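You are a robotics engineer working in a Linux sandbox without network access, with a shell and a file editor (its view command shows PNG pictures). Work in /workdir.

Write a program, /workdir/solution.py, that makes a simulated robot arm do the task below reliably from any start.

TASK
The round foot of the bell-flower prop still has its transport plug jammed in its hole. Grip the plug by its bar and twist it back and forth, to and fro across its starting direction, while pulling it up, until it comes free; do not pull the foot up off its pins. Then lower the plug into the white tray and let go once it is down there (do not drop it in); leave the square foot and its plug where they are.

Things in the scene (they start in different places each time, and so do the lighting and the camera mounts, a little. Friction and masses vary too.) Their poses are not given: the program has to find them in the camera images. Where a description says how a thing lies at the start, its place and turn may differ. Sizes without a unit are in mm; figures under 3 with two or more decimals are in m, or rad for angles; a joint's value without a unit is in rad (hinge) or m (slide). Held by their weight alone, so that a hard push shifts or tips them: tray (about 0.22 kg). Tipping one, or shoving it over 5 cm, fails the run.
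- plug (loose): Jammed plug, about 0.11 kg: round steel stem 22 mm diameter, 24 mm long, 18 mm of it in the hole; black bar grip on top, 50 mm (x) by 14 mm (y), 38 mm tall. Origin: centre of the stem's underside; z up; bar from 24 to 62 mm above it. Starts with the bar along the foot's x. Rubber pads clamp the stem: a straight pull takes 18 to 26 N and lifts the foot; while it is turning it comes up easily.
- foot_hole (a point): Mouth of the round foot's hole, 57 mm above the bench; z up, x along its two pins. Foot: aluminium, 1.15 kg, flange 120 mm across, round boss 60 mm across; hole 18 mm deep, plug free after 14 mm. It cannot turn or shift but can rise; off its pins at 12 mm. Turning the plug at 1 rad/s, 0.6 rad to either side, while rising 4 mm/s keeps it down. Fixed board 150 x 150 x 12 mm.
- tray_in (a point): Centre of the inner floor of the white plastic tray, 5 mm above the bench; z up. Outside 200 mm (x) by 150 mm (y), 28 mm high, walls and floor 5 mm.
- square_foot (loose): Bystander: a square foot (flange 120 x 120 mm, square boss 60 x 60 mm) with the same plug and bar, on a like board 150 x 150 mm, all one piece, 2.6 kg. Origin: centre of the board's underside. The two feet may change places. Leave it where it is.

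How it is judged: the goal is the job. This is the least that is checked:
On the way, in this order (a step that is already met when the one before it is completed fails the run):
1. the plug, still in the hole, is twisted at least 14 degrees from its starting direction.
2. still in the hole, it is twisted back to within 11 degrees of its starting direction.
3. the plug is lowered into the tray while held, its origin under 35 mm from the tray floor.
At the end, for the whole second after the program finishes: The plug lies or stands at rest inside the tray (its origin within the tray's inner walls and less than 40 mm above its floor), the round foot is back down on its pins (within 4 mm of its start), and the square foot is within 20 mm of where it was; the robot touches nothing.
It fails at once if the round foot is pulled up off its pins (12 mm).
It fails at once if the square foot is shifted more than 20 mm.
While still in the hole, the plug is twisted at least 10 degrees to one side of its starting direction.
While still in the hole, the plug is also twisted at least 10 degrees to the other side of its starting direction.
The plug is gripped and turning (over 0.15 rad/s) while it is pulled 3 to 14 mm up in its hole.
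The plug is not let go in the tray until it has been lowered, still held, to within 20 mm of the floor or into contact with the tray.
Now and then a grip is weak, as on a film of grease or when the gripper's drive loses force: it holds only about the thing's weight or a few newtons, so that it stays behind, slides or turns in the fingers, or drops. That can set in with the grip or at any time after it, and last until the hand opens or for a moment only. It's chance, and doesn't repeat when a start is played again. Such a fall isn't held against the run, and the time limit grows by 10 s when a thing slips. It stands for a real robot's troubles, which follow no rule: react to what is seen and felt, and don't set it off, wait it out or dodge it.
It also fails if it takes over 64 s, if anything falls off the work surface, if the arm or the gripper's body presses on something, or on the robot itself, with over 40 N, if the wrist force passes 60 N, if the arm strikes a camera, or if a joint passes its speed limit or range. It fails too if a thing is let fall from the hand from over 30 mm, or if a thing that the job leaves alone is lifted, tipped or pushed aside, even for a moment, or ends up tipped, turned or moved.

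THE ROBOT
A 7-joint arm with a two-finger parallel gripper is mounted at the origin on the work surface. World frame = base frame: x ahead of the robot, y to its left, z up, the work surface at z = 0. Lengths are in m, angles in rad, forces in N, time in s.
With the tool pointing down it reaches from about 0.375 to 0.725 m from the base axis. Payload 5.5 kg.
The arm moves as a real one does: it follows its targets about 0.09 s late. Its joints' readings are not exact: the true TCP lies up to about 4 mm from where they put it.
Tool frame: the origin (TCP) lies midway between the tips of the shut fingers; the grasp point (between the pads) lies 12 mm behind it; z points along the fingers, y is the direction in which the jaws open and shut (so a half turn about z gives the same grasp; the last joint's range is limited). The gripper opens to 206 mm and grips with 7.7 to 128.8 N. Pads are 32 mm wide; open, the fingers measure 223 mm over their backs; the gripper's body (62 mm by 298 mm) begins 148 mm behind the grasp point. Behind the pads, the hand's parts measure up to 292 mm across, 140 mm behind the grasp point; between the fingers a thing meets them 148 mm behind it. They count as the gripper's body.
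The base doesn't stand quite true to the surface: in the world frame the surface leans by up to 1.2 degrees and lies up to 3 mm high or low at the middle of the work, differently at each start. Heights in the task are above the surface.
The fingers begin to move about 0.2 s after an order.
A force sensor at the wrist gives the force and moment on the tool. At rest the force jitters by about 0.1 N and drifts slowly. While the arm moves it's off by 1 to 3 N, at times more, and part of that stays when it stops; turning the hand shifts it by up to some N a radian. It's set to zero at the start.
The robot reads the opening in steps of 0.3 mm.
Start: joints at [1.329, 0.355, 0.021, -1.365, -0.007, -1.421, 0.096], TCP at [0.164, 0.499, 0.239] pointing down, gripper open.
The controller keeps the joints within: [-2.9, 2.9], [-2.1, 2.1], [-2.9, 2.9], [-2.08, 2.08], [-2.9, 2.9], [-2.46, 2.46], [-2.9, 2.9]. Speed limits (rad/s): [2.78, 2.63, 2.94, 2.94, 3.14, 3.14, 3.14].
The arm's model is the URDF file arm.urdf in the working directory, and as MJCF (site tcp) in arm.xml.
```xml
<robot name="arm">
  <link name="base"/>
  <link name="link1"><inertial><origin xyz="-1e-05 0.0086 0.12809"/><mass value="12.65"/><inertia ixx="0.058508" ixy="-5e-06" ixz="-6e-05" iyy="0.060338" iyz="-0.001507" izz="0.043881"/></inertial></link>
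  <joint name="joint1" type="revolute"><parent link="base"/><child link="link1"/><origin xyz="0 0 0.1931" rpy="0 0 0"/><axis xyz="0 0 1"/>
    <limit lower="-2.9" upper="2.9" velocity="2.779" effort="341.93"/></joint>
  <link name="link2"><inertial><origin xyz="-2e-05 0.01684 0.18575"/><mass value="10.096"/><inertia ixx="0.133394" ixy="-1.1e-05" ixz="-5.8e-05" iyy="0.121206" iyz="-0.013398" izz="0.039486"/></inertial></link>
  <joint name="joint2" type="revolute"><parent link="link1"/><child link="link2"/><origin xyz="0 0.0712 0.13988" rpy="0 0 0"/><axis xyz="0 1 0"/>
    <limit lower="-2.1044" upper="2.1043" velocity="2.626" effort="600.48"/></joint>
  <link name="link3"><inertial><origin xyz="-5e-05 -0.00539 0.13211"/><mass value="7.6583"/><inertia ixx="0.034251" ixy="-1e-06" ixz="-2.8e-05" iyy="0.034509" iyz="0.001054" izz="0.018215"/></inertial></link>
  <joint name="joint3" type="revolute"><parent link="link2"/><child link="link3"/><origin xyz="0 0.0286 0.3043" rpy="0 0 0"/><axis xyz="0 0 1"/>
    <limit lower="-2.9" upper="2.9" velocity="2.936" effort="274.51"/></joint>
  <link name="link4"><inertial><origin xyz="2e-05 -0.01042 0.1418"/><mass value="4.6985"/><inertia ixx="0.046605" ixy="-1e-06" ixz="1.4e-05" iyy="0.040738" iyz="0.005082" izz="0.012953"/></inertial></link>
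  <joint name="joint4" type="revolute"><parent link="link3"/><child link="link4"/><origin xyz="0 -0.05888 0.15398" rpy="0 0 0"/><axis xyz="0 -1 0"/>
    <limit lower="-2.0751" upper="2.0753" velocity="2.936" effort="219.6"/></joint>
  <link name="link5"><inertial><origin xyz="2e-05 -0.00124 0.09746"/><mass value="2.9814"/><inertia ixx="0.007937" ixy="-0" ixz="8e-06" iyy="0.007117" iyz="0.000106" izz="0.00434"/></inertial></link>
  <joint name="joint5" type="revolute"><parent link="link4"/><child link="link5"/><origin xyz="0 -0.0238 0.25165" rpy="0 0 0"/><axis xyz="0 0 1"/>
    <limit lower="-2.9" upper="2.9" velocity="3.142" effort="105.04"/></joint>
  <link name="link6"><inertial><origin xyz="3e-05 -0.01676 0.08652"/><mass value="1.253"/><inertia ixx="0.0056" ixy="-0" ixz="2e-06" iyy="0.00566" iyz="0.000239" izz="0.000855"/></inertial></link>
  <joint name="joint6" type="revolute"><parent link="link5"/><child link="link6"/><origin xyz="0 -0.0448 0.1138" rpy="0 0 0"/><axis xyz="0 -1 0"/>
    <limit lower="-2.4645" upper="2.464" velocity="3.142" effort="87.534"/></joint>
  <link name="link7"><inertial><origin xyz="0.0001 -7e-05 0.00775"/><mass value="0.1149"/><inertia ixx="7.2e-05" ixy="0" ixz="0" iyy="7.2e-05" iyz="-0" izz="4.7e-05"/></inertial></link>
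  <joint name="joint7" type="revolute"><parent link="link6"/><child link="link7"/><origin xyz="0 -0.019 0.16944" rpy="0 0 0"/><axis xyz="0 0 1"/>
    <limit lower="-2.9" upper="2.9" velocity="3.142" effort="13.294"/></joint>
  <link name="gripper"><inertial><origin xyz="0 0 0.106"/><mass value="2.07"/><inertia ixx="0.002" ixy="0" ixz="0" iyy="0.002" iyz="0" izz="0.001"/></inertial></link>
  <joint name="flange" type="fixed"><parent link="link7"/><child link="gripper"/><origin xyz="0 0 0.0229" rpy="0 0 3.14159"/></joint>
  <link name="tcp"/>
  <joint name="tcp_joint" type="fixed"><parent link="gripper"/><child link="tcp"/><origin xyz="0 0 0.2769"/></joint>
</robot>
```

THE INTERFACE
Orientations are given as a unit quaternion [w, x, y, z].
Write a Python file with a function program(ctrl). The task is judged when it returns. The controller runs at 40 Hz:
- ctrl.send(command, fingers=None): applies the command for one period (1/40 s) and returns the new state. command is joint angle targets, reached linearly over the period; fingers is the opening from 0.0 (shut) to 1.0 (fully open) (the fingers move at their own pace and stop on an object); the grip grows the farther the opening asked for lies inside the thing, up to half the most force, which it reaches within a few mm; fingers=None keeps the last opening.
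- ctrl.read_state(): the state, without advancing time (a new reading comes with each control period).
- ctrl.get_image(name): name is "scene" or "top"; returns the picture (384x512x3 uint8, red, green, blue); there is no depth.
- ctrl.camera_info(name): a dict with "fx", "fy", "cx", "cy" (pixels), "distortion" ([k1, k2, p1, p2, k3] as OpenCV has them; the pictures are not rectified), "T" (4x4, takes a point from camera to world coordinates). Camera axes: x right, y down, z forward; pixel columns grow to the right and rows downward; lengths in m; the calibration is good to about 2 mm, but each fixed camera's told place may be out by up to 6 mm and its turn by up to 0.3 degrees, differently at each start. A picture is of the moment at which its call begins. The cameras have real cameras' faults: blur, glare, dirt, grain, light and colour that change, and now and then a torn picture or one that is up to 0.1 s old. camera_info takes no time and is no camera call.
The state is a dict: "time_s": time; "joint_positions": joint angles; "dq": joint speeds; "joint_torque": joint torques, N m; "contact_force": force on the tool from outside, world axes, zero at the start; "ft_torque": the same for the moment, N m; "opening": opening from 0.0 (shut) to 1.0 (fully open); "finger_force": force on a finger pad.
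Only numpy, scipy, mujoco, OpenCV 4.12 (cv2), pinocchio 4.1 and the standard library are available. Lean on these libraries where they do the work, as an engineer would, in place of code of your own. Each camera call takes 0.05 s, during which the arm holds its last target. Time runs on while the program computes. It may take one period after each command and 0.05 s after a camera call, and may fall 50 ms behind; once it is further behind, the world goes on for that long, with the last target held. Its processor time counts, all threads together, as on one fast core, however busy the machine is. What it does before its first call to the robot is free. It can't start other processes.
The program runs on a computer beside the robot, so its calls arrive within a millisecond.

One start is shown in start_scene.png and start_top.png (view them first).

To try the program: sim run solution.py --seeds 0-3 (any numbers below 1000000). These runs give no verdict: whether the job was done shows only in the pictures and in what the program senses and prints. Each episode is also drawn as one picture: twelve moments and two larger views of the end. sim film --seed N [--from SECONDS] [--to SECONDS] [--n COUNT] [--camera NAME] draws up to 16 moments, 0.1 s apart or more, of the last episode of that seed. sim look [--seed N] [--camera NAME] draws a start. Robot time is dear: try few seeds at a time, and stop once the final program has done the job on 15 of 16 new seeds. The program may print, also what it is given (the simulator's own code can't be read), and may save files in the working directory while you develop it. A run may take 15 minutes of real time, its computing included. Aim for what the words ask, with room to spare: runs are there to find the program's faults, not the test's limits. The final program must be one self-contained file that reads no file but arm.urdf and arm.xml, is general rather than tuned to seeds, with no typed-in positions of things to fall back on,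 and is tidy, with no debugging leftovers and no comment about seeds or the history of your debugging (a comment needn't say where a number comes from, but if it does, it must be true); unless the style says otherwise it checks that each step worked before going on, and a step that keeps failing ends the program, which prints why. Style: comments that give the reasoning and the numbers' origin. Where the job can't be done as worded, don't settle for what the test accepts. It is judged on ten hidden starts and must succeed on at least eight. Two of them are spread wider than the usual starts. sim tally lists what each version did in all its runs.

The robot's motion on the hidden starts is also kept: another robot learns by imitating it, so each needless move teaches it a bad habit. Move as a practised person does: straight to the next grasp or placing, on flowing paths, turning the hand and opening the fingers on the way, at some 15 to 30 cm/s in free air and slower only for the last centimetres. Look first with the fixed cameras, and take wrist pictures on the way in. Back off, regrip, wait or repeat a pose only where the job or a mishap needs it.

```bash
cd /workdir; ls -la; cat arm.xml; sim --help; nproc
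```

View /workdir/start_scene.png

View /workdir/start_top.png

```text
total 456
drwxr-xr-x  3 agent agent   4096 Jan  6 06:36 .
drwxr-xr-x 23 root  root    4096 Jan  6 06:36 ..
-rw-r--r--  1 agent agent   3490 Jan  1  1970 arm.urdf
-rw-r--r--  1 agent agent   2423 Jan  1  1970 arm.xml
drwxr-xr-x  2 agent agent   4096 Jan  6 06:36 pics
-rw-r--r--  1 agent agent 262351 Jan  1  1970 start_scene.png
-rw-r--r--  1 agent agent 177575 Jan  1  1970 start_top.png
<mujoco model="arm">
  <compiler angle="radian" eulerseq="XYZ"/>
  <worldbody>
    <body name="link1" pos="0 0 0.1931" euler="0 0 0">
      <joint name="joint1" axis="0 0 1" range="-2.9 2.9" armature="19.3"/>
      <inertial pos="-1e-05 0.0086 0.12809" mass="12.65" fullinertia="0.058508 0.060338 0.043881 -5e-06 -6e-05 -0.001507"/>
      <body name="link2" pos="0 0.0712 0.13988" euler="0 0 0">
        <joint name="joint2" axis="0 1 0" range="-2.1044 2.1043" armature="34.1"/>
        <inertial pos="-2e-05 0.01684 0.18575" mass="10.096" fullinertia="0.133394 0.121206 0.039486 -1.1e-05 -5.8e-05 -0.013398"/>
        <body name="link3" pos="0 0.0286 0.3043" euler="0 0 0">
          <joint name="joint3" axis="0 0 1" range="-2.9 2.9" armature="11.2"/>
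          <inertial pos="-5e-05 -0.00539 0.13211" mass="7.6583" fullinertia="0.034251 0.034509 0.018215 -1e-06 -2.8e-05 0.001054"/>
          <body name="link4" pos="0 -0.05888 0.15398" euler="0 0 0">
            <joint name="joint4" axis="0 -1 0" range="-2.0751 2.0753" armature="10.8"/>
            <inertial pos="2e-05 -0.01042 0.1418" mass="4.6985" fullinertia="0.046605 0.040738 0.012953 -1e-06 1.4e-05 0.005082"/>
            <body name="link5" pos="0 -0.0238 0.25165" euler="0 0 0">
              <joint name="joint5" axis="0 0 1" range="-2.9 2.9" armature="1.38"/>
              <inertial pos="2e-05 -0.00124 0.09746" mass="2.9814" fullinertia="0.007937 0.007117 0.00434 -0 8e-06 0.000106"/>
              <body name="link6" pos="0 -0.0448 0.1138" euler="0 0 0">
                <joint name="joint6" axis="0 -1 0" range="-2.4645 2.464" armature="0.976"/>
                <inertial pos="3e-05 -0.01676 0.08652" mass="1.253" fullinertia="0.0056 0.00566 0.000855 -0 2e-06 0.000239"/>
                <body name="link7" pos="0 -0.019 0.16944" euler="0 0 0">
                  <joint name="joint7" axis="0 0 1" range="-2.9 2.9" armature="0.0776"/>
                  <inertial pos="0.0001 -7e-05 0.00775" mass="0.1149" fullinertia="7.2e-05 7.2e-05 4.7e-05 0 0 -0"/>
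                  <body name="gripper" pos="0 0 0.0229" euler="0 0 3.14159">
                    <inertial pos="0 0 0.106" mass="2.07" diaginertia="0.002 0.002 0.001"/>
                    <site name="tcp" pos="0 0 0.2769"/>
                  </body>
                </body>
              </body>
            </body>
          </body>
        </body>
      </body>
    </body>
  </worldbody>
</mujoco>usage: sim [-h] {run,look,film,tally} ...

positional arguments:
  {run,look,film,tally}

options:
  -h, --help            show this help message and exit
4
```

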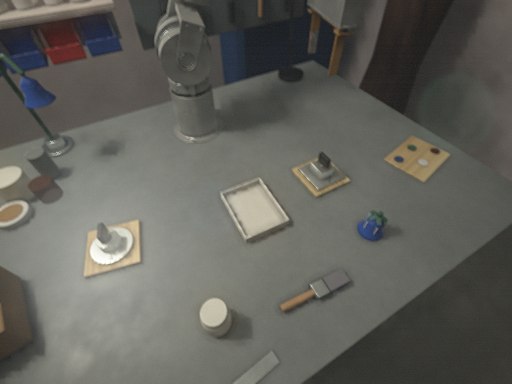

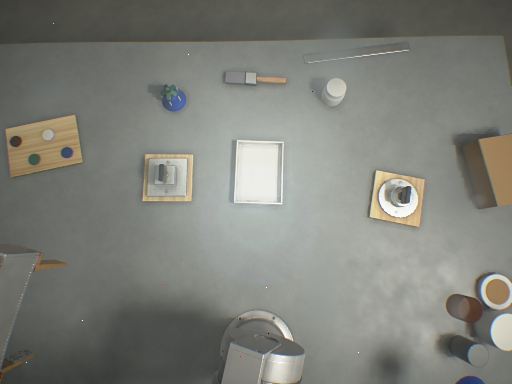

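```bash
cd /workdir; for c in run look film tally; do sim $c --help; done; ls pics; sim tally; python3 -c "import matplotlib; print(matplotlib.__version__)"; python3 -V
```

```bash
cd /workdir; time sim look --seed 1; ls pics . 
```

```text
usage: sim run [-h] [--seeds SEEDS] [--film] program

positional arguments:
  program

options:
  -h, --help     show this help message and exit
  --seeds SEEDS
  --film
usage: sim look [-h] [--seed SEED] [--camera CAMERA]

options:
  -h, --help       show this help message and exit
  --seed SEED
  --camera CAMERA
usage: sim film [-h] [--seed SEED] [--from START] [--to STOP] [--n N]
                [--camera CAMERA]

options:
  -h, --help       show this help message and exit
  --seed SEED
  --from START
  --to STOP
  --n N
  --camera CAMERA
usage: sim tally [-h] [program]

positional arguments:
  program

options:
  -h, --help  show this help message and exit
no runs yet
Python 3.13.15
Traceback (most recent call last):
  File "<string>", line 1, in <module>
    import matplotlib; print(matplotlib.__version__)
    ^^^^^^^^^^^^^^^^^
ModuleNotFoundError: No module named 'matplotlib'
```

```text
picture: /workdir/pics/look_1.png
.:
arm.urdf
arm.xml
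pics
start_scene.png
start_top.png

pics:
look_1.png

real	0m1.838s
user	0m0.025s
sys	0m0.004s
```

View /workdir/pics/look_1.png

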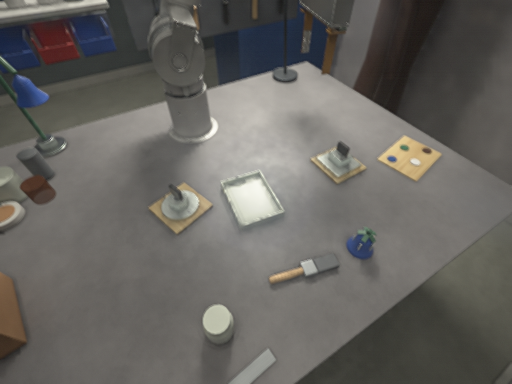

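```bash
cd /workdir; mkdir -p data dev; cat > dev/cap.py <<'E'
import numpy as np, pickle, glob
def program(ctrl):
    d={'state':ctrl.read_state()}
    for n in ('top','scene'):
        d[n+'_info']=ctrl.camera_info(n); d[n]=[]
    for i in range(5):
        for n in ('top','scene'):
            d[n].append(ctrl.get_image(n))
    import time
    pickle.dump(d,open('data/cap_%d.pkl'%time.time_ns(),'wb'))
    np.set_printoptions(precision=4,suppress=True)
    print(d['state'],d['top_info'],d['scene_info'],ctrl.read_state())
E
time sim run dev/cap.py --seeds 0-1; ls data pics
```

```text
seed 0: ran (1.8 s)
  peaks (forces smoothed over 0.04 s; joint_speed as a share of its limit): {'wrist_N': 0.04, 'joint_speed': 0.0}
  printed:
    {'time_s': 0.0, 'joint_positions': array([ 1.3285,  0.3552,  0.0213, -1.3659, -0.0073, -1.4215,  0.0955]), 'dq': array([-0.001 , -0.0004, -0.0009,  0.0004,  0.0006,  0.0007,  0.0002]), 'joint_torque': array([ -0.0394, -74.7977,  -3.8691,  28.7363,  -2.1967,  -0.0431,
             0.0088]), 'contact_force': array([0., 0., 0.]), 'ft_torque': array([-0.0028, -0.0018, -0.0042]), 'finger_force': 0.0, 'opening': 0.9994406614785991} {'fx': 383.36, 'fy': 383.36, 'cx': 257.02, 'cy': 168.45999999999998, 'distortion': array([ 0.16, -0.22,  0.  ,  0.  ,  0.  ]), 'T': array([[-0.0073, -0.9813,  0.1924,  0.297 ],
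           [-0.9999,  0.009 ,  0.0078, -0.0141],
           [-0.0094, -0.1923, -0.9813,  1.1875],
           [ 0.    ,  0.    ,  0.    ,  1.    ]])} {'fx': 264.21333333333337, 'fy': 264.21333333333337, 'cx': 255.5, 'cy': 191.5, 'distortion': array([-0.0033,  0.0014,  0.    ,  0.    ,  0.    ]), 'T': array([[ 0.4775,  0.6898, -0.5442,  0.9755],
           [ 0.8785, -0.3659,  0.3071, -0.2566],
           [ 0.0127, -0.6247, -0.7807,  0.7374],
           [ 0.    ,  0.    ,  0.    ,  1.    ]])} {'time_s': 0.5, 'joint_positions': array([ 1.3285,  0.3552,  0.0213, -1.3659, -0.0073, -1.4215,  0.0955]), 'dq': array([ 0.0001, -0.0001,  0.0002, -0.0006,  0.0006, -0.    , -0.0001]), 'joint_torque': array([ -0.0274, -79.5977,  -3.8833,  28.7397,  -2.1898,  -0.0459,
             0.0047]), 'contact_force': array([-0.009 , -0.0298, -0.0263]), 'ft_torque': array([-0.0105, -0.0039, -0.0022]), 'finger_force': 0.0, 'opening': 0.9994406614785991}
seed 1: ran (1.8 s)
  peaks (forces smoothed over 0.04 s; joint_speed as a share of its limit): {'wrist_N': 0.09, 'joint_speed': 0.0}
  printed:
    {'time_s': 0.0, 'joint_positions': array([ 1.3285,  0.3552,  0.0213, -1.3659, -0.0073, -1.4215,  0.0955]), 'dq': array([-0.0008, -0.    ,  0.0012,  0.0009,  0.0005,  0.001 ,  0.0006]), 'joint_torque': array([ -1.1444, -63.9025,  -4.1096,  37.9822,  -2.7166,   0.0657,
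             0.0089]), 'contact_force': array([0., 0., 0.]), 'ft_torque': array([ 0.0042, -0.0096,  0.0028]), 'finger_force': 0.0, 'opening': 0.9994406614785991} {'fx': 383.36, 'fy': 383.36, 'cx': 257.02, 'cy': 168.45999999999998, 'distortion': array([ 0.16, -0.22,  0.  ,  0.  ,  0.  ]), 'T': array([[-0.0418, -0.9819,  0.1845,  0.2991],
           [-0.9991,  0.0424, -0.0004,  0.0111],
           [-0.0074, -0.1843, -0.9828,  1.2094],
           [ 0.    ,  0.    ,  0.    ,  1.    ]])} {'fx': 264.21333333333337, 'fy': 264.21333333333337, 'cx': 255.5, 'cy': 191.5, 'distortion': array([-0.0033,  0.0014,  0.    ,  0.    ,  0.    ]), 'T': array([[ 0.5148,  0.642 , -0.5681,  0.9895],
           [ 0.8573, -0.3874,  0.3391, -0.269 ],
           [-0.0024, -0.6616, -0.7498,  0.6917],
           [ 0.    ,  0.    ,  0.    ,  1.    ]])} {'time_s': 0.5, 'joint_positions': array([ 1.3285,  0.3552,  0.0213, -1.3651, -0.0073, -1.4215,  0.0955]), 'dq': array([ 0.0001, -0.0007, -0.0008,  0.001 ,  0.0004, -0.0011, -0.0003]), 'joint_torque': array([ -1.1286, -63.9224,  -4.1144,  38.3543,  -2.947 ,   0.0639,
             0.0001]), 'contact_force': array([0.1055, 0.1607, 0.1518]), 'ft_torque': array([-0.0053, -0.0021,  0.0101]), 'finger_force': 0.0, 'opening': 0.9994406614785991}
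2 run
data:
cap_1799217411750172086.pkl
cap_1799217411953652282.pkl

pics:
look_1.png

real	0m4.557s
user	0m0.030s
sys	0m0.000s
```

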